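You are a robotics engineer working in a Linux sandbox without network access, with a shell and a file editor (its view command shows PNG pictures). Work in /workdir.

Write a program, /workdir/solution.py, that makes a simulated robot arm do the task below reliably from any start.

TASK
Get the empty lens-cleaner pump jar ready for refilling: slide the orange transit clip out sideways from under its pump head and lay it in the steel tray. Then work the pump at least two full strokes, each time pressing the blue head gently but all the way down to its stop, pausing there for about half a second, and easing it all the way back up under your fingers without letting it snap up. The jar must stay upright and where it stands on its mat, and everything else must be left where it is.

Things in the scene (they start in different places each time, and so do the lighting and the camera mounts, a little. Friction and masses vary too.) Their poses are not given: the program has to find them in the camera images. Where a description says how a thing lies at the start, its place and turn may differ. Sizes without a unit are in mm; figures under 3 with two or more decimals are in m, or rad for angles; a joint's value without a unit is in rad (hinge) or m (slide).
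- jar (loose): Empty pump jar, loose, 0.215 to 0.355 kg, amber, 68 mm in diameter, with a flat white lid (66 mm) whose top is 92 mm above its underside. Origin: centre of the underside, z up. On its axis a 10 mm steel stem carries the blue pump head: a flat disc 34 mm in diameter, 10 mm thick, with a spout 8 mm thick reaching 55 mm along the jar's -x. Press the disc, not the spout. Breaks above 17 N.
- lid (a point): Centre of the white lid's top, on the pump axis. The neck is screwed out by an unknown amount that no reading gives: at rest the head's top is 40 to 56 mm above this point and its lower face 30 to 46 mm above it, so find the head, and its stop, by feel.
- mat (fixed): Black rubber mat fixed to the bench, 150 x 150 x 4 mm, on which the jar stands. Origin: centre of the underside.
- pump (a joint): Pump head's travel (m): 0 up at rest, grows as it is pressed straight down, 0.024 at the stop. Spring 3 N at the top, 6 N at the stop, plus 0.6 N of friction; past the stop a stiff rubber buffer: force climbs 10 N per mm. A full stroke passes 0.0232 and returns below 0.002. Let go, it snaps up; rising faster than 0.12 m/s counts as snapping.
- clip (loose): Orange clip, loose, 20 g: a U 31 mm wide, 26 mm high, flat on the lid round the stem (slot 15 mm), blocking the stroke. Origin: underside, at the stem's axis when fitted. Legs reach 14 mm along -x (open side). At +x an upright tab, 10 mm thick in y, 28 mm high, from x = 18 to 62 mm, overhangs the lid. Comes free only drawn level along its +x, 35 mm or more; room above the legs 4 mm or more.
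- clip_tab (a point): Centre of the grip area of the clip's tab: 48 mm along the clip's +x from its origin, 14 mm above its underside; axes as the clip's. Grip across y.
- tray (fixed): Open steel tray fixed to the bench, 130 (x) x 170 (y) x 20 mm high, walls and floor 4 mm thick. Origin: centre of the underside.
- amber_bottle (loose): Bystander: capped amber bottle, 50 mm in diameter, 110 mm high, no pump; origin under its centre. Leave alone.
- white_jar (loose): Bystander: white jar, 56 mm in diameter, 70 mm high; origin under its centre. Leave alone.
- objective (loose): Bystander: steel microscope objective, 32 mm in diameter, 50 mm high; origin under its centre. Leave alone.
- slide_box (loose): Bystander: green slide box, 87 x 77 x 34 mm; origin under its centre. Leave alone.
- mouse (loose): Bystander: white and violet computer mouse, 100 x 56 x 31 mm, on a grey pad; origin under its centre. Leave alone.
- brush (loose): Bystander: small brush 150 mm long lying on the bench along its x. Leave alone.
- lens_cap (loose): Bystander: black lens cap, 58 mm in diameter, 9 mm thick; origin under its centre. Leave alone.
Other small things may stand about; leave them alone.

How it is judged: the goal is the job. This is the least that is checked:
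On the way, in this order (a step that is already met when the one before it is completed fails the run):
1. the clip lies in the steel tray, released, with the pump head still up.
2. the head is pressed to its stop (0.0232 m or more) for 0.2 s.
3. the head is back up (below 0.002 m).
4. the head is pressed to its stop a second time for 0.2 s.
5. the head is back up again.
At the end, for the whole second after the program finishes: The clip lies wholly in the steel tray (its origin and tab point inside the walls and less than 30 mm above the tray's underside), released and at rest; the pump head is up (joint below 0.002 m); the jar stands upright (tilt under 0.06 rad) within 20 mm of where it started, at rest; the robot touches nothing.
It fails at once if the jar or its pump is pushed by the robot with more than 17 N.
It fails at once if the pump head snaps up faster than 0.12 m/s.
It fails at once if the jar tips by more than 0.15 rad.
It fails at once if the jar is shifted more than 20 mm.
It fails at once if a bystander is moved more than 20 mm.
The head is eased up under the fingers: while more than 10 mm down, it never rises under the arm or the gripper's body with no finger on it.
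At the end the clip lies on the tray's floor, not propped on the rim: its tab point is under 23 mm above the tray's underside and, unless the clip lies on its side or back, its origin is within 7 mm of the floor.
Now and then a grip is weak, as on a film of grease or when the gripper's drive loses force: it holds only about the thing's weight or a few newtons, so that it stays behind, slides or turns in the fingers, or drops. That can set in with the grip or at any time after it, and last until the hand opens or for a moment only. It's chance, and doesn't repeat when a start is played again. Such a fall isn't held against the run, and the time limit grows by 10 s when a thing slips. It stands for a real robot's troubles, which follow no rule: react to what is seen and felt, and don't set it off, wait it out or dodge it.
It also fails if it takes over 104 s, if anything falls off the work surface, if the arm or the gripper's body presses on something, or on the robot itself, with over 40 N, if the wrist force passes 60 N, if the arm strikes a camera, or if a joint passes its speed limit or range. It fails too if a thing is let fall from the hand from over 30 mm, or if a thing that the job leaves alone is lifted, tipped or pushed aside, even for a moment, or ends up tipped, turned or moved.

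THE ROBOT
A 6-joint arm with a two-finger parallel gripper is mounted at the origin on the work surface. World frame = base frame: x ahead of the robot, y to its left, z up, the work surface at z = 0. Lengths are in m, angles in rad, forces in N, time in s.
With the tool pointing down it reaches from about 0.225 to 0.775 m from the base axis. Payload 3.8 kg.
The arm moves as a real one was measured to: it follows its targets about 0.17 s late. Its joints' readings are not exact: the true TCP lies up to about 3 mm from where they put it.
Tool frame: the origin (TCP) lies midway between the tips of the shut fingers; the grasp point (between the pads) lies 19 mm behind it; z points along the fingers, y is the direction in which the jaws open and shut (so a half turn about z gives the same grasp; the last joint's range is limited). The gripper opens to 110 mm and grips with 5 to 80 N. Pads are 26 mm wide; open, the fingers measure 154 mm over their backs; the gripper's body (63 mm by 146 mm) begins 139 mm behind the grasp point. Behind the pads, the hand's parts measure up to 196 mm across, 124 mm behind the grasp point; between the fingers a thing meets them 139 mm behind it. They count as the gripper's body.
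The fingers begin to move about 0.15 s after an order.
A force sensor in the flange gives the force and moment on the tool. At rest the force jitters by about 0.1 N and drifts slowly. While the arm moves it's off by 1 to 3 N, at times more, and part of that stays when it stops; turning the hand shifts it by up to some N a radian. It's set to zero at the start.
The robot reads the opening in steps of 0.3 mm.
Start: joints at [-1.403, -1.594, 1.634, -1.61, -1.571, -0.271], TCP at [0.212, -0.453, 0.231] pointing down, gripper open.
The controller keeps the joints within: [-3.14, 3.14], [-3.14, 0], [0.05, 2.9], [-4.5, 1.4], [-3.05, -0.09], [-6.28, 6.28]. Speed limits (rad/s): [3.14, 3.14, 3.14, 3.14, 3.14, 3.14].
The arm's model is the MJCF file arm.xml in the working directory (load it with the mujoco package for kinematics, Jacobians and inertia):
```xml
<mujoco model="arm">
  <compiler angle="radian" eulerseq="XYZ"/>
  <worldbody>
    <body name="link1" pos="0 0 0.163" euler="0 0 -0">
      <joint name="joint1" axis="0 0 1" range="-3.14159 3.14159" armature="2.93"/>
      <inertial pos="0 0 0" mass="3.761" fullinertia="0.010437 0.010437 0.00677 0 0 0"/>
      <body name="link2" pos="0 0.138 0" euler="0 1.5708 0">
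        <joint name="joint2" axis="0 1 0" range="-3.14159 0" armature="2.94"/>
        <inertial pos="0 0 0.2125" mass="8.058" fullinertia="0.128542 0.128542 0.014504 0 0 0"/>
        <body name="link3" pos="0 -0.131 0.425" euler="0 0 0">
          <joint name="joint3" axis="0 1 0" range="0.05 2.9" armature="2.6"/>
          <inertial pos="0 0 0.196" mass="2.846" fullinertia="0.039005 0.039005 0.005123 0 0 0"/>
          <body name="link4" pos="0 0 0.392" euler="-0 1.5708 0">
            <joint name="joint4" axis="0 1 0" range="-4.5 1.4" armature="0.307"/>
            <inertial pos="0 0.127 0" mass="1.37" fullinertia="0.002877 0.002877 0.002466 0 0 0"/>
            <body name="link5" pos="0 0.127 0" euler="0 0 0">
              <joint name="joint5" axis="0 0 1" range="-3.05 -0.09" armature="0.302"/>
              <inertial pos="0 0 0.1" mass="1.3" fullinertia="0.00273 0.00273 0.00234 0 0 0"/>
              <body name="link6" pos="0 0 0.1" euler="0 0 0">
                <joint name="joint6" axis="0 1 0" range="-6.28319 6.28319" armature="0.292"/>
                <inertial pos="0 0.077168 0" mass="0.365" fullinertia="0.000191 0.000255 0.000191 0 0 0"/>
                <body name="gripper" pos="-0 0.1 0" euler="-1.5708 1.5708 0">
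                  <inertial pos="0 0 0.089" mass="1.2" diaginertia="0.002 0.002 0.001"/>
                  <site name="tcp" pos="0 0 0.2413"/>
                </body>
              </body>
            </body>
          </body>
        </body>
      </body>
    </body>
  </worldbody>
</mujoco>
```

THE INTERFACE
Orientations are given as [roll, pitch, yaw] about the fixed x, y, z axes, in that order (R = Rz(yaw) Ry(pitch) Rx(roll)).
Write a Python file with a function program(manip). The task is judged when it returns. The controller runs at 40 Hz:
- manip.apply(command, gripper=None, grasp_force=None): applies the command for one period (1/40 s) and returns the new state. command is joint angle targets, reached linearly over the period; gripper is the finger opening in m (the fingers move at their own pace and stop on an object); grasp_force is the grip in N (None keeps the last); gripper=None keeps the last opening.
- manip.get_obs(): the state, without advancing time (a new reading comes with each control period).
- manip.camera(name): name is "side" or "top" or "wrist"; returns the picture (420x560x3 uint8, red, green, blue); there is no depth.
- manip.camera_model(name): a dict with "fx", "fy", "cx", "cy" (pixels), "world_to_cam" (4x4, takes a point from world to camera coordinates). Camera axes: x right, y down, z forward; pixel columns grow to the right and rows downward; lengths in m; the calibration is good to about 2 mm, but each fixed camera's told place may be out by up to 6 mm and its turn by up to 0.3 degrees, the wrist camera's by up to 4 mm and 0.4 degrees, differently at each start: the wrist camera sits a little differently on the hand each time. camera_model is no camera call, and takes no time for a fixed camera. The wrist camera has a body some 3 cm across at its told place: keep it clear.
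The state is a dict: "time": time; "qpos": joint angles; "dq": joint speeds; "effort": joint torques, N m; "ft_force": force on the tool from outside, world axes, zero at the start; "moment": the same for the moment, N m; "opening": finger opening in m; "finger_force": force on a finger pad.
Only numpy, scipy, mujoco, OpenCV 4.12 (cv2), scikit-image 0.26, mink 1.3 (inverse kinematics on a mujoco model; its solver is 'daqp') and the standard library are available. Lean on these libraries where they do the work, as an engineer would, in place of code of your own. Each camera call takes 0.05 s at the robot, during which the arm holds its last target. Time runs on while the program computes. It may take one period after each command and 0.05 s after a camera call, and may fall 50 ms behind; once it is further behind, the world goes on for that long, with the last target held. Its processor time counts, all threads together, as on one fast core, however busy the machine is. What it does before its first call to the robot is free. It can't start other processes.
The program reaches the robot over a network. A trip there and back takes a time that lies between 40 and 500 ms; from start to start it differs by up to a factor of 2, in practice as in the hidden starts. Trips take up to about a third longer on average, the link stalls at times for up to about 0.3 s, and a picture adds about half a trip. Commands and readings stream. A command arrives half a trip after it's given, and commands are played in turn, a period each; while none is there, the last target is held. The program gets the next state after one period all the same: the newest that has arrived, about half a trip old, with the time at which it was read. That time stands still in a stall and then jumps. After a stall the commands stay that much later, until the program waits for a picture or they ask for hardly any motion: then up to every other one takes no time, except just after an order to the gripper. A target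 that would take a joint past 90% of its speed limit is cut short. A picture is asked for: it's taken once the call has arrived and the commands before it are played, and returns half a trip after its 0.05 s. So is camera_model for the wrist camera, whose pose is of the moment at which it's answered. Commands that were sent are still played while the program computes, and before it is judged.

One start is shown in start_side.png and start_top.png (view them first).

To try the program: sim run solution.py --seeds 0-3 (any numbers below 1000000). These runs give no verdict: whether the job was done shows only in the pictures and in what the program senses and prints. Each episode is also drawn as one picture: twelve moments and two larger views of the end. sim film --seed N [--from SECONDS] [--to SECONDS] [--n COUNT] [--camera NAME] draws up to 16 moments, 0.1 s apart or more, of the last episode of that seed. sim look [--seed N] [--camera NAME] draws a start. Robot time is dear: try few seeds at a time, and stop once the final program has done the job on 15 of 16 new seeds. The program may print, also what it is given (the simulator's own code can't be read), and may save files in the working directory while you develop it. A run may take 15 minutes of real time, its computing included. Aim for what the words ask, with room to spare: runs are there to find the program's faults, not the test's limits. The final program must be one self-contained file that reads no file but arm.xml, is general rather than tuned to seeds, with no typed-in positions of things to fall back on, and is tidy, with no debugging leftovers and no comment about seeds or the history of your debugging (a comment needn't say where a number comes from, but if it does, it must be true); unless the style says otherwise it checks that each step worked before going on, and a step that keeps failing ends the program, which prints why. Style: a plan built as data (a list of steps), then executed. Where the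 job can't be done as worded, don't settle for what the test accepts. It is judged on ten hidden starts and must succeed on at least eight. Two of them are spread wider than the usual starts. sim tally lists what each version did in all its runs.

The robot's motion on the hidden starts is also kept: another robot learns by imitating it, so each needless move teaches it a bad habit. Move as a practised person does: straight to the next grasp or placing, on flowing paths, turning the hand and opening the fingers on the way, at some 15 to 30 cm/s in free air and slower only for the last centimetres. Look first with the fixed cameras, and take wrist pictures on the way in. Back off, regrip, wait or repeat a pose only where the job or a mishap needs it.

```bash
cd /workdir; ls -la; cat arm.xml | head -5; sim --help; nproc
```

View /workdir/start_side.png

View /workdir/start_top.png

```text
total 636
drwxr-xr-x  3 agent agent   4096 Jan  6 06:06 .
drwxr-xr-x 23 root  root    4096 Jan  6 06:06 ..
-rw-r--r--  1 agent agent   1907 Jan  1  1970 arm.xml
drwxr-xr-x  2 agent agent   4096 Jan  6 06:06 pics
-rw-r--r--  1 agent agent 301237 Jan  1  1970 start_side.png
-rw-r--r--  1 agent agent 331295 Jan  1  1970 start_top.png
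<mujoco model="arm">
  <compiler angle="radian" eulerseq="XYZ"/>
  <worldbody>
    <body name="link1" pos="0 0 0.163" euler="0 0 -0">
      <joint name="joint1" axis="0 0 1" range="-3.14159 3.14159" armature="2.93"/>
usage: sim [-h] {run,look,film,tally} ...

positional arguments:
  {run,look,film,tally}

options:
  -h, --help            show this help message and exit
4
```

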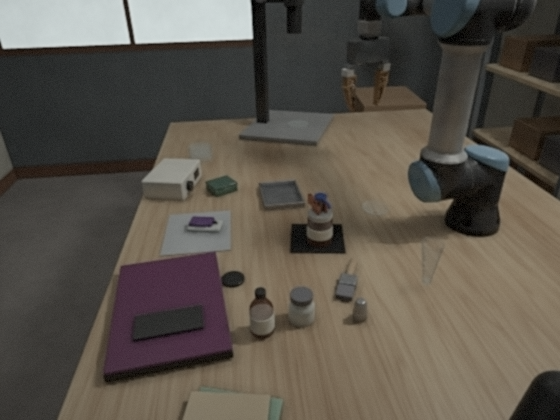

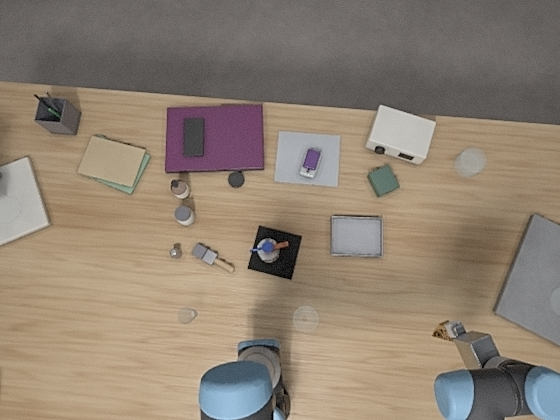

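```bash
cd /workdir; for c in run look film tally; do sim $c --help; done; ls pics; python -V; sim tally
```

```bash
cd /workdir; python -c "
import cv2
a=cv2.imread('start_top.png');b=cv2.imread('start_side.png')
a=cv2.resize(a[190:300,230:400],None,fx=6,fy=6,interpolation=cv2.INTER_CUBIC)
b=cv2.resize(b[160:270,220:390],None,fx=6,fy=6,interpolation=cv2.INTER_CUBIC)
cv2.imwrite('/tmp/z.png',cv2.vconcat([a,b]))"
```

View /tmp/z.png

```text
usage: sim run [-h] [--seeds SEEDS] [--film] program

positional arguments:
  program

options:
  -h, --help     show this help message and exit
  --seeds SEEDS
  --film
usage: sim look [-h] [--seed SEED] [--camera CAMERA]

options:
  -h, --help       show this help message and exit
  --seed SEED
  --camera CAMERA
usage: sim film [-h] [--seed SEED] [--from START] [--to STOP] [--n N]
                [--camera CAMERA]

options:
  -h, --help       show this help message and exit
  --seed SEED
  --from START
  --to STOP
  --n N
  --camera CAMERA
usage: sim tally [-h] [program]

positional arguments:
  program

options:
  -h, --help  show this help message and exit
Python 3.13.15
no runs yet
```

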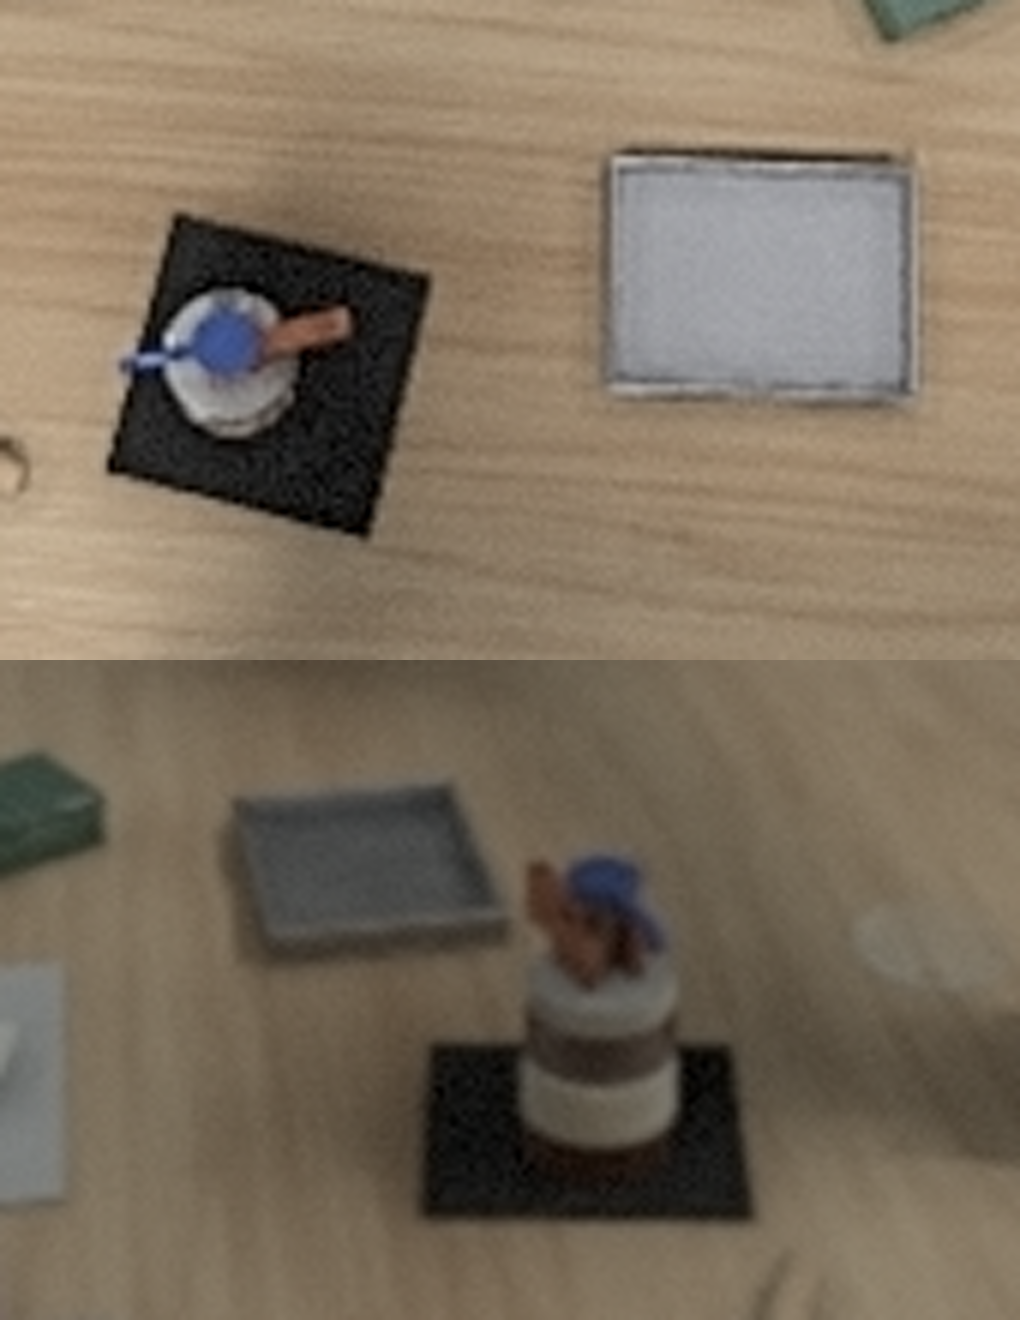

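```bash
cd /workdir; for s in 0 1 2; do time sim look --seed $s; done; sim look --seed 0 --camera wrist; ls pics; python -c "
import cv2,glob
for f in glob.glob('pics/*'): print(f,cv2.imread(f).shape)"
```

```text
picture: /workdir/pics/look_1.png
picture: /workdir/pics/look_2.png
picture: /workdir/pics/look_3.png
picture: /workdir/pics/look_4.png
look_1.png
look_2.png
look_3.png
look_4.png
pics/look_4.png (420, 560, 3)
pics/look_3.png (420, 560, 3)
pics/look_1.png (420, 560, 3)
pics/look_2.png (420, 560, 3)

real	0m6.325s
user	0m0.074s
sys	0m0.010s

real	0m5.796s
user	0m0.073s
sys	0m0.026s

real	0m5.737s
user	0m0.071s
sys	0m0.020s
```

```bash
cd /workdir; mkdir -p dev; cat > dev/probe0.py <<'E'
import numpy as np, pickle, time, os
def program(manip):
    d={}
    o=manip.get_obs(); print(o)
    for n in ("top","side","wrist"):
        d[n]=manip.camera(n); d[n+"_m"]=manip.camera_model(n)
        print(n,manip.get_obs()["time"], d[n+"_m"])
    d['obs']=manip.get_obs()
    k=len([f for f in os.listdir('/workdir/dev') if f.startswith('p0_')])
    pickle.dump(d,open(f'/workdir/dev/p0_{time.time():.3f}.pkl','wb'))
E
time sim run dev/probe0.py --seeds 0-7 | head -80; ls dev
```

```text
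seed 0: ran (2.63 s)
  peaks (forces smoothed over 0.04 s; joint_speed as a share of its limit): {'wrist_N': 0.02, 'joint_speed': 0.0}
  printed:
    {'time': 0.0, 'qpos': array([-1.403304, -1.594308,  1.633812, -1.610292, -1.5708  , -0.27132 ]), 'dq': array([ 1.76382616e-03, -9.88059776e-04, -2.95584035e-03, -1.65835384e-03,
           -2.16787270e-03,  2.47636732e-05]), 'effort': array([ 2.98848772e-03, -2.33561375e+01, -2.45605200e+01, -2.80899368e+00,
            7.34560983e-03,  1.62135389e-03]), 'ft_force': array([0., 0., 0.]), 'moment': array([-3.50165655e-05, -4.92694264e-04,  2.98035884e-04]), 'finger_force': 0.0, 'opening': 0.110446}
    top 0.25 {'fx': 375.3772428189509, 'fy': 375.3772428189509, 'cx': 282.157393156349, 'cy': 211.8885309048471, 'world_to_cam': array([[-0.00728444, -0.99997207,  0.00167419, -0.01229477],
           [-0.98031832,  0.00681093, -0.19730585,  0.57328308],
           [ 0.19728894, -0.0030785 , -0.98034055,  1.13559494],
           [ 0.        ,  0.        ,  0.        ,  1.        ]])}
    side 0.65 {'fx': 425.68718786859904, 'fy': 425.68718786859904, 'cx': 281.04827843947675, 'cy': 203.17080159668143, 'world_to_cam': array([[-0.99504774,  0.09769885,  0.01830134,  0.56225046],
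           [ 0.02843661,  0.4562299 , -0.88940747,  0.08338145],
           [-0.09524371, -0.88448246, -0.45674875,  1.23411198],
           [ 0.        ,  0.        ,  0.        ,  1.        ]])}
    wrist 1.2333 {'fx': 349.45465684946225, 'fy': 349.45465684946225, 'cx': 281.1237433800205, 'cy': 217.9433427569892, 'world_to_cam': array([[-9.05274385e-01, -4.24827184e-01, -3.88424979e-04,
             2.20161556e-02],
           [-4.14840904e-01,  8.83796565e-01,  2.16357702e-01,
             4.59163332e-01],
           [-9.15713447e-02,  1.96024220e-01, -9.76314086e-01,
             5.66282638e-01],
           [ 0.00000000e+00,  0.00000000e+00,  0.00000000e+00,
             1.00000000e+00]])}
seed 1: ran (2.18 s)
  peaks (forces smoothed over 0.04 s; joint_speed as a share of its limit): {'wrist_N': 0.02, 'joint_speed': 0.0}
  printed:
    {'time': 0.0, 'qpos': array([-1.403304, -1.594296,  1.6338  , -1.610304, -1.5708  , -0.271296]), 'dq': array([-0.00055955,  0.00064976, -0.00246031, -0.00039987,  0.00429735,
            0.00295633]), 'effort': array([ 3.84664861e-03, -2.33613268e+01, -2.45585614e+01, -2.80840599e+00,
            1.17186067e-02,  3.72361337e-03]), 'ft_force': array([0., 0., 0.]), 'moment': array([0.00571061, 0.00380685, 0.00215182]), 'finger_force': 0.0, 'opening': 0.110446}
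    top 0.175 {'fx': 375.3772428189509, 'fy': 375.3772428189509, 'cx': 282.157393156349, 'cy': 211.8885309048471, 'world_to_cam': array([[-4.11715764e-02, -9.99108029e-01, -9.38340219e-03,
             2.27666931e-02],
           [-9.77842313e-01,  4.22209513e-02, -2.05040977e-01,
             5.69136237e-01],
           [ 2.05254263e-01,  7.33627433e-04, -9.78708409e-01,
             1.15514690e+00],
           [ 0.00000000e+00,  0.00000000e+00,  0.00000000e+00,
             1.00000000e+00]])}
    side 0.4167 {'fx': 425.68718786859904, 'fy': 425.68718786859904, 'cx': 281.04827843947675, 'cy': 203.17080159668143, 'world_to_cam': array([[-0.99239311,  0.12147713, -0.0199804 ,  0.55885621],
           [ 0.07402095,  0.45909261, -0.88529931,  0.05341021],
           [-0.09837076, -0.88004391, -0.4645922 ,  1.25597761],
           [ 0.        ,  0.        ,  0.        ,  1.        ]])}
    wrist 0.8167 {'fx': 349.45465684946225, 'fy': 349.45465684946225, 'cx': 281.1237433800205, 'cy': 217.9433427569892, 'world_to_cam': array([[-9.05274412e-01, -4.24827127e-01, -3.88481278e-04,
             2.20116405e-02],
           [-4.14840843e-01,  8.83796549e-01,  2.16357887e-01,
             4.59163026e-01],
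           [-9.15713614e-02,  1.96024417e-01, -9.76314045e-01,
             5.66281561e-01],
           [ 0.00000000e+00,  0.00000000e+00,  0.00000000e+00,
             1.00000000e+00]])}
seed 2: ran (2.38 s)
  peaks (forces smoothed over 0.04 s; joint_speed as a share of its limit): {'wrist_N': 0.02, 'joint_speed': 0.0}
  printed:
    {'time': 0.0, 'qpos': array([-1.40328 , -1.594296,  1.633812, -1.610304, -1.570812, -0.271284]), 'dq': array([-0.00097852, -0.00144793,  0.00254528,  0.00095218,  0.00266938,
           -0.00244571]), 'effort': array([ 3.00270405e-03, -2.33648151e+01, -2.45606746e+01, -2.80907257e+00,
            7.70469154e-03, -2.81217766e-03]), 'ft_force': array([0., 0., 0.]), 'moment': array([-8.76642916e-05,  8.29626388e-04,  6.25615826e-04]), 'finger_force': 0.0, 'opening': 0.110446}
    top 0.2583 {'fx': 375.3772428189509, 'fy': 375.3772428189509, 'cx': 282.157393156349, 'cy': 211.8885309048471, 'world_to_cam': array([[-0.11107689, -0.9938094 ,  0.00218971,  0.04884438],
           [-0.97332431,  0.10834169, -0.20224209,  0.57469953],
           [ 0.20075286, -0.02459572, -0.97933311,  1.16063653],
           [ 0.        ,  0.        ,  0.        ,  1.        ]])}
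    side 0.5333 {'fx': 425.68718786859904, 'fy': 425.68718786859904, 'cx': 281.04827843947675, 'cy': 203.17080159668143, 'world_to_cam': array([[-0.99630113,  0.08585344,  0.00363845,  0.57828251],
           [ 0.03761096,  0.47375094, -0.87985537,  0.07703602],
           [-0.07726233, -0.87646405, -0.47522763,  1.25844481],
           [ 0.        ,  0.        ,  0.        ,  1.        ]])}
    wrist 0.9833 {'fx': 349.45465684946225, 'fy': 349.45465684946225, 'cx': 281.1237433800205, 'cy': 217.9433427569892, 'world_to_cam': array([[-9.05274355e-01, -4.24827248e-01, -3.88380105e-04,
             2.20044463e-02],
           [-4.14840941e-01,  8.83796504e-01,  2.16357880e-01,
             4.59166352e-01],
           [-9.15714739e-02,  1.96024357e-01, -9.76314046e-01,
             5.66281952e-01],
           [ 0.00000000e+00,  0.00000000e+00,  0.00000000e+00,
             1.00000000e+00]])}
seed 3: ran (2.27 s)
  peaks (forces smoothed over 0.04 s; joint_speed as a share of its limit): {'wrist_N': 0.02, 'joint_speed': 0.0}
  printed:
    {'time': 0.0, 'qpos': array([-1.403292, -1.594296,  1.6338  , -1.610304, -1.570788, -0.271296]), 'dq': array([-1.53182945e-03,  1.73617919e-03,  7.76424374e-04,  1.62097900e-03,
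           -3.01484580e-05, -1.65670915e-03]), 'effort': array([-3.09447779e-04, -2.33706758e+01, -2.45615662e+01, -2.80463284e+00,
            9.57211222e-03, -5.29083679e-04]), 'ft_force': array([0., 0., 0.]), 'moment': array([-0.00449564,  0.00070414,  0.00342714]), 'finger_force': 0.0, 'opening': 0.110446}
    top 0.2 {'fx': 375.3772428189509, 'fy': 375.3772428189509, 'cx': 282.157393156349, 'cy': 211.8885309048471, 'world_to_cam': array([[ 0.02309241, -0.99971344, -0.00630711, -0.00202861],
           [-0.98501945, -0.02167369, -0.17107579,  0.55408928],
           [ 0.17089007,  0.01016318, -0.98523768,  1.17626756],
           [ 0.        ,  0.        ,  0.        ,  1.        ]])}
p0_1799215652.759.pkl
p0_1799215653.391.pkl
p0_1799215653.546.pkl
p0_1799215655.355.pkl
p0_1799215665.041.pkl
p0_1799215666.001.pkl
p0_1799215666.982.pkl
probe0.py

real	0m24.228s
user	0m0.055s
sys	0m0.035s
```

```bash
cd /workdir; ls dev pics; python -c "
import pickle,glob,cv2,numpy as np
fs=sorted(glob.glob('dev/p0_*'))
ims=[pickle.load(open(f,'rb')) for f in fs]
t=[d['top'][...,::-1] for d in ims]
while len(t)<9: t.append(ims[len(t)-7]['wrist'][...,::-1])
cv2.imwrite('/tmp/t.png',np.vstack([np.hstack(t[i:i+3]) for i in (0,3,6)]))
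t=[d['side'][...,::-1] for d in ims][:6]
cv2.imwrite('/tmp/s.png',np.vstack([np.hstack(t[i:i+3]) for i in (0,3)]))
"
```

View /tmp/t.png

View /tmp/s.png

```text
dev:
p0_1799215652.759.pkl
p0_1799215653.391.pkl
p0_1799215653.546.pkl
p0_1799215655.355.pkl
p0_1799215665.041.pkl
p0_1799215666.001.pkl
p0_1799215666.982.pkl
p0_1799215669.298.pkl
probe0.py

pics:
look_1.png
look_2.png
look_3.png
look_4.png
```

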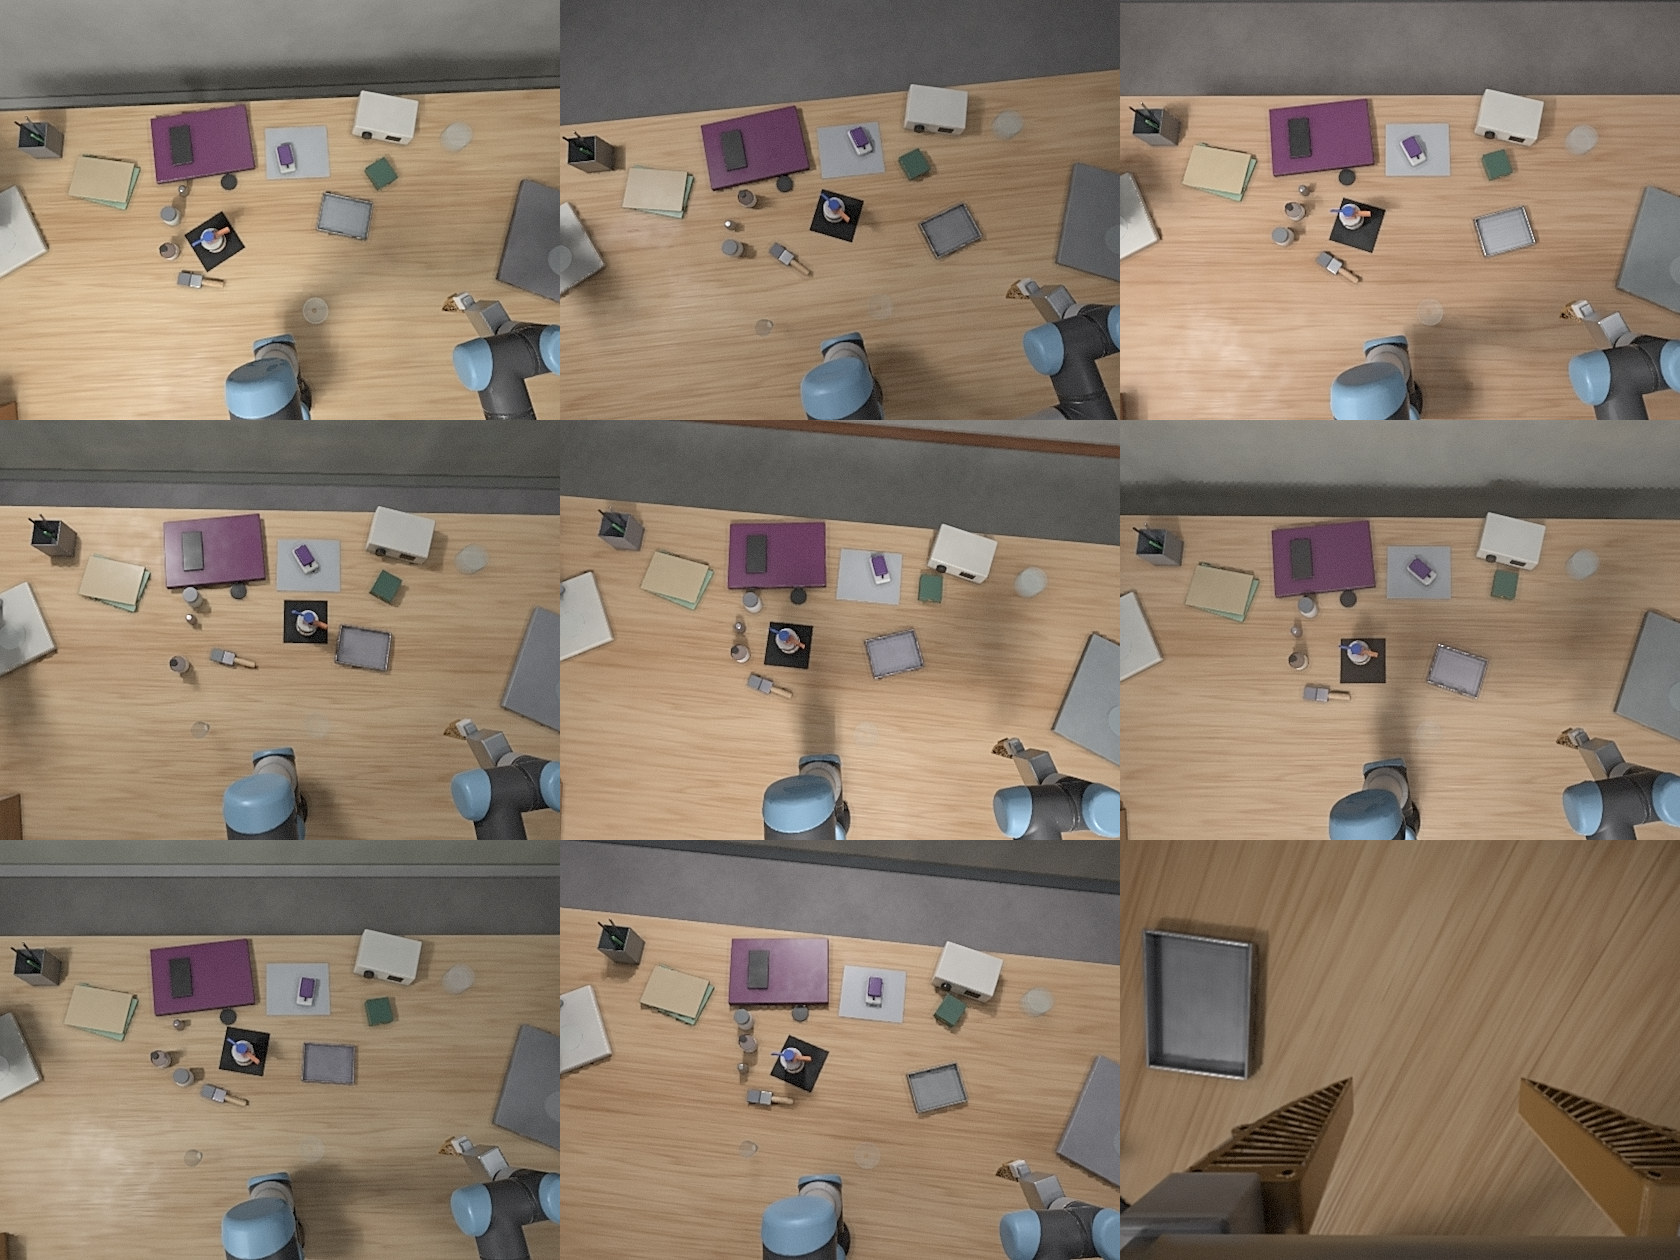

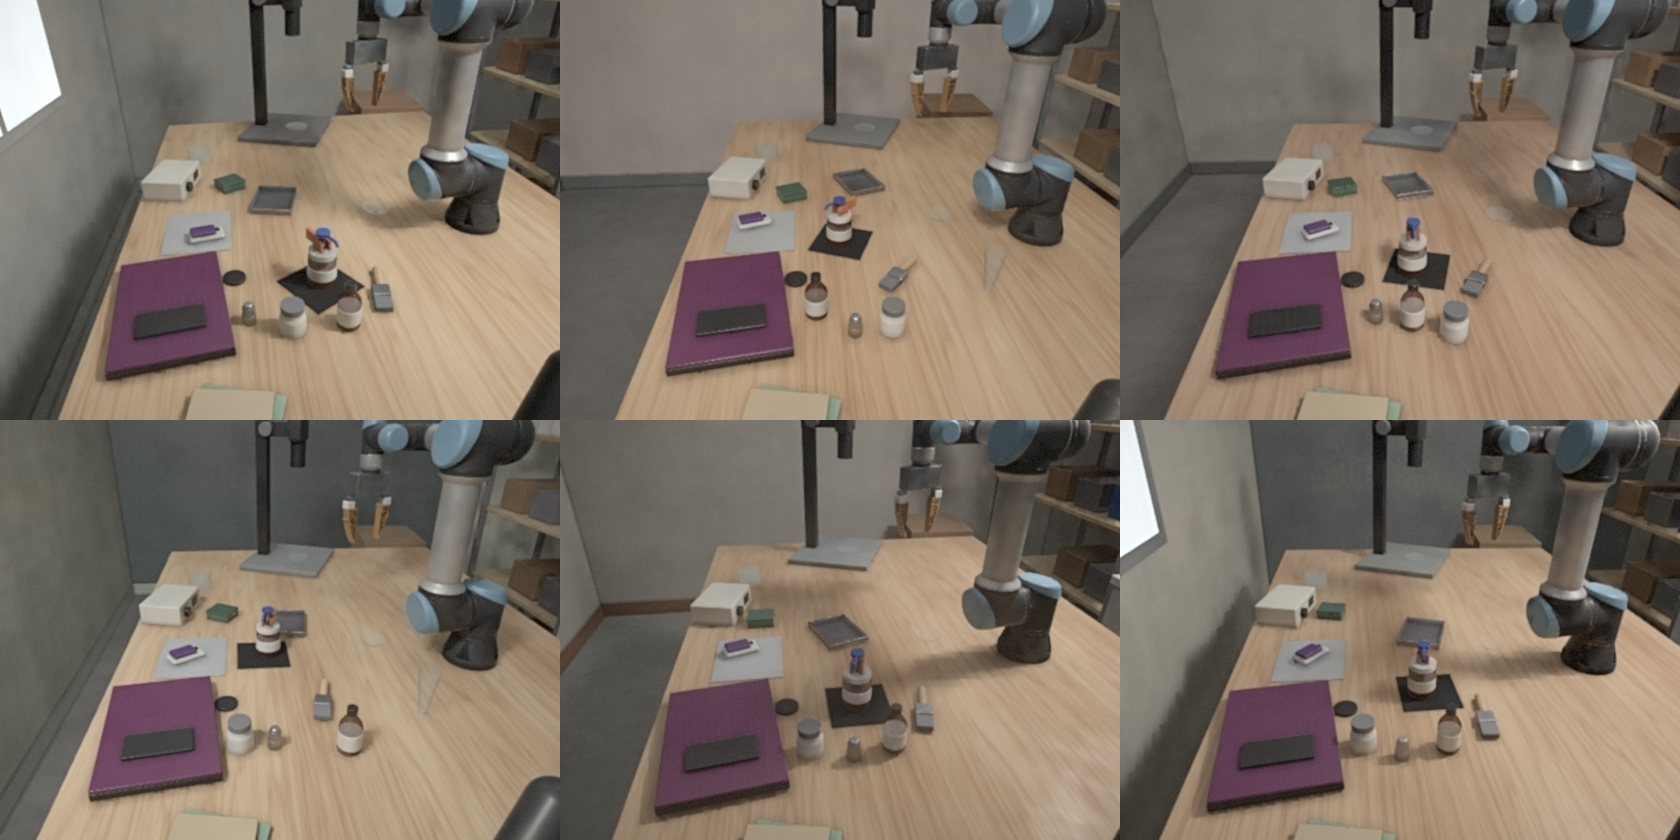

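```bash
cd /workdir; cat > dev/g.py <<'E'
import pickle,glob,cv2,numpy as np,mujoco
np.set_printoptions(precision=4,suppress=True)
m=mujoco.MjModel.from_xml_path('arm.xml');d=mujoco.MjData(m)
fs=sorted(glob.glob('dev/p0_*'))
ims=[pickle.load(open(f,'rb')) for f in fs]
for D in ims:
    d.qpos[:]=D['obs']['qpos'];mujoco.mj_kinematics(m,d)
    T=np.eye(4);T[:3,:3]=d.site_xmat[0].reshape(3,3);T[:3,3]=d.site_xpos[0]
    C=np.linalg.inv(T)@np.linalg.inv(D['wrist_m']['world_to_cam'])
    print(C[:3,3],D['obs']['time'])
print(T);print(C)
cv2.imwrite('/tmp/w.png',np.vstack([np.hstack([D['wrist'][...,::-1] for D in ims[i:i+3]]) for i in (0,3,5)]))
E
python dev/g.py
```

View /tmp/w.png

```text
[-0.0708  0.0218 -0.2224] 0.8167
[-0.0708  0.0218 -0.2224] 0.9833
[-0.0708  0.0218 -0.2224] 1.2333
[-0.0708  0.0218 -0.2224] 0.9
[-0.0708  0.0218 -0.2224] 1.0
[-0.0708  0.0218 -0.2224] 0.8333
[-0.0708  0.0218 -0.2224] 1.1333
[-0.0708  0.0218 -0.2224] 1.2583
[[-0.4248  0.9053  0.      0.2124]
 [ 0.9053  0.4248 -0.     -0.4526]
 [-0.     -0.     -1.      0.2311]
 [ 0.      0.      0.      1.    ]]
[[ 0.      0.9763  0.2164 -0.0708]
 [-1.     -0.0001  0.0004  0.0218]
 [ 0.0004 -0.2164  0.9763 -0.2224]
 [ 0.      0.      0.      1.    ]]
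```

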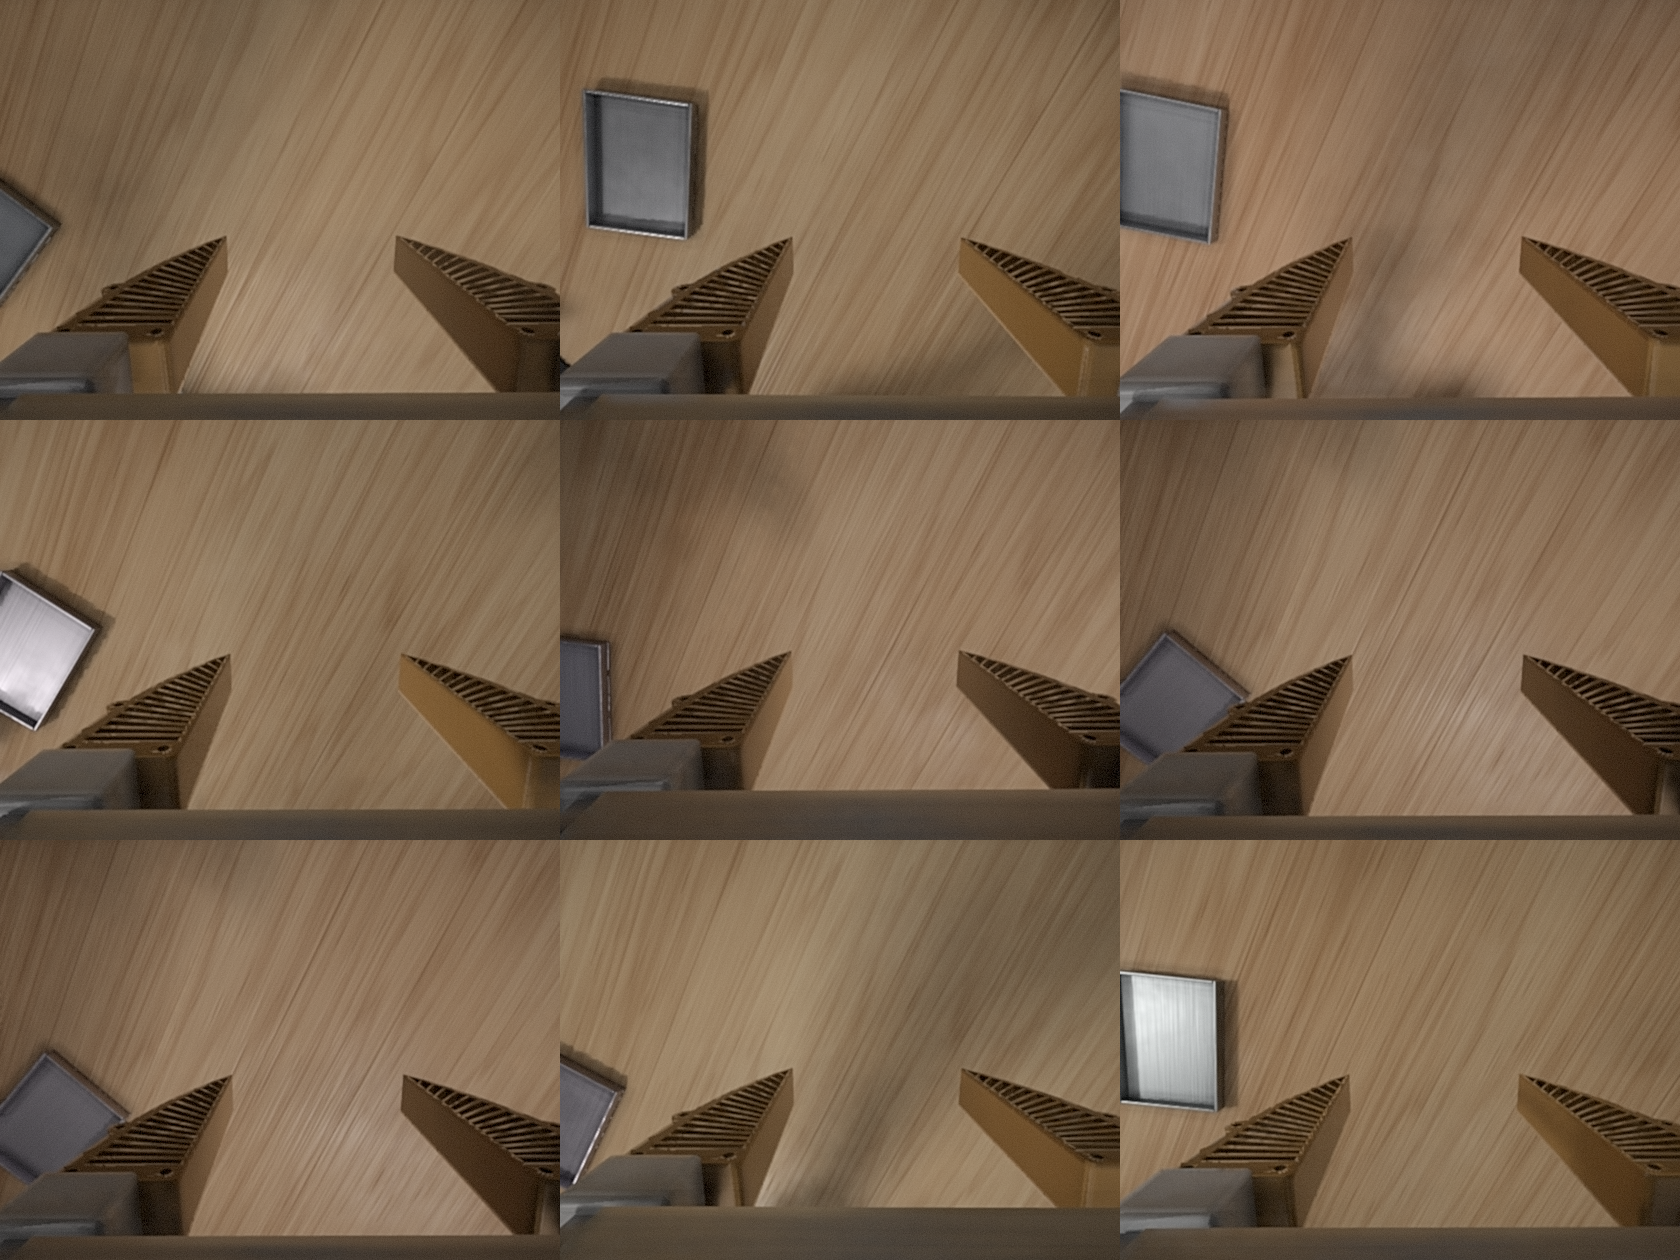

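```bash
cd /workdir; cat > dev/c.py <<'E'
import pickle,glob,cv2,numpy as np
fs=sorted(glob.glob('dev/p0_*'))
ims=[pickle.load(open(f,'rb')) for f in fs]
rows=[]
for D in ims:
    im=D['top'];f=cv2.GaussianBlur(im,(0,0),0.7).astype(float)+1
    r,g,b=f[...,0],f[...,1],f[...,2]
    blue=(b-np.maximum(r,g))/b
    blue[330:]=0
    s=cv2.GaussianBlur(blue*(b>70)*(g>r*.9),(0,0),2);y,x=np.unravel_index(s.argmax(),s.shape)
    o=((r-g)/r*(r>90))[y-25:y+25,x-25:x+25];yy,xx=np.unravel_index(cv2.GaussianBlur(o,(0,0),1).argmax(),o.shape)
    hsv=cv2.cvtColor(im,cv2.COLOR_RGB2HSV)
    print(x,y,im[y,x],hsv[y,x],im[y-25+yy,x-25+xx],hsv[y-25+yy,x-25+xx],'wood',np.median(im[300:320,100:200].reshape(-1,3),0),np.median(hsv[300:320,100:200].reshape(-1,3),0))
    rows.append(cv2.resize(im[y-30:y+30,x-30:x+30,::-1],None,fx=6,fy=6,interpolation=cv2.INTER_NEAREST))
cv2.imwrite('/tmp/c.png',np.vstack([np.hstack(rows[:4]),np.hstack(rows[4:])]))
E
python dev/c.py
```

View /tmp/c.png

```text
208 236 [ 88 119 199] [112 142 199] [206 143 112] [ 10 116 206] wood [219. 193. 157.] [ 17.  73. 219.]
273 204 [ 56  75 137] [113 151 137] [163 115  90] [ 10 114 163] wood [176. 153. 127.] [ 16.  72. 176.]
227 211 [ 87 114 189] [112 138 189] [130  83  63] [  9 131 130] wood [207. 173. 143.] [ 14.  79. 207.]
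308 197 [ 66  87 145] [112 139 145] [134  88  66] [ 10 129 134] wood [176. 151. 121.] [ 16.  78. 176.]
223 215 [ 57  77 133] [112 146 133] [117  71  57] [  7 131 117] wood [201. 173. 141.] [ 16.  76. 201.]
235 228 [ 77  90 146] [114 121 146] [172 126 100] [ 11 107 172] wood [189. 162. 133.] [ 16.  75. 189.]
241 208 [ 72  96 164] [112 143 164] [179 123  99] [  9 114 179] wood [184. 167. 142.] [ 17.  58. 184.]
228 215 [ 84 105 177] [113 134 177] [99 60 44] [  9 142  99] wood [167. 138. 110.] [ 15.  88. 167.]
```

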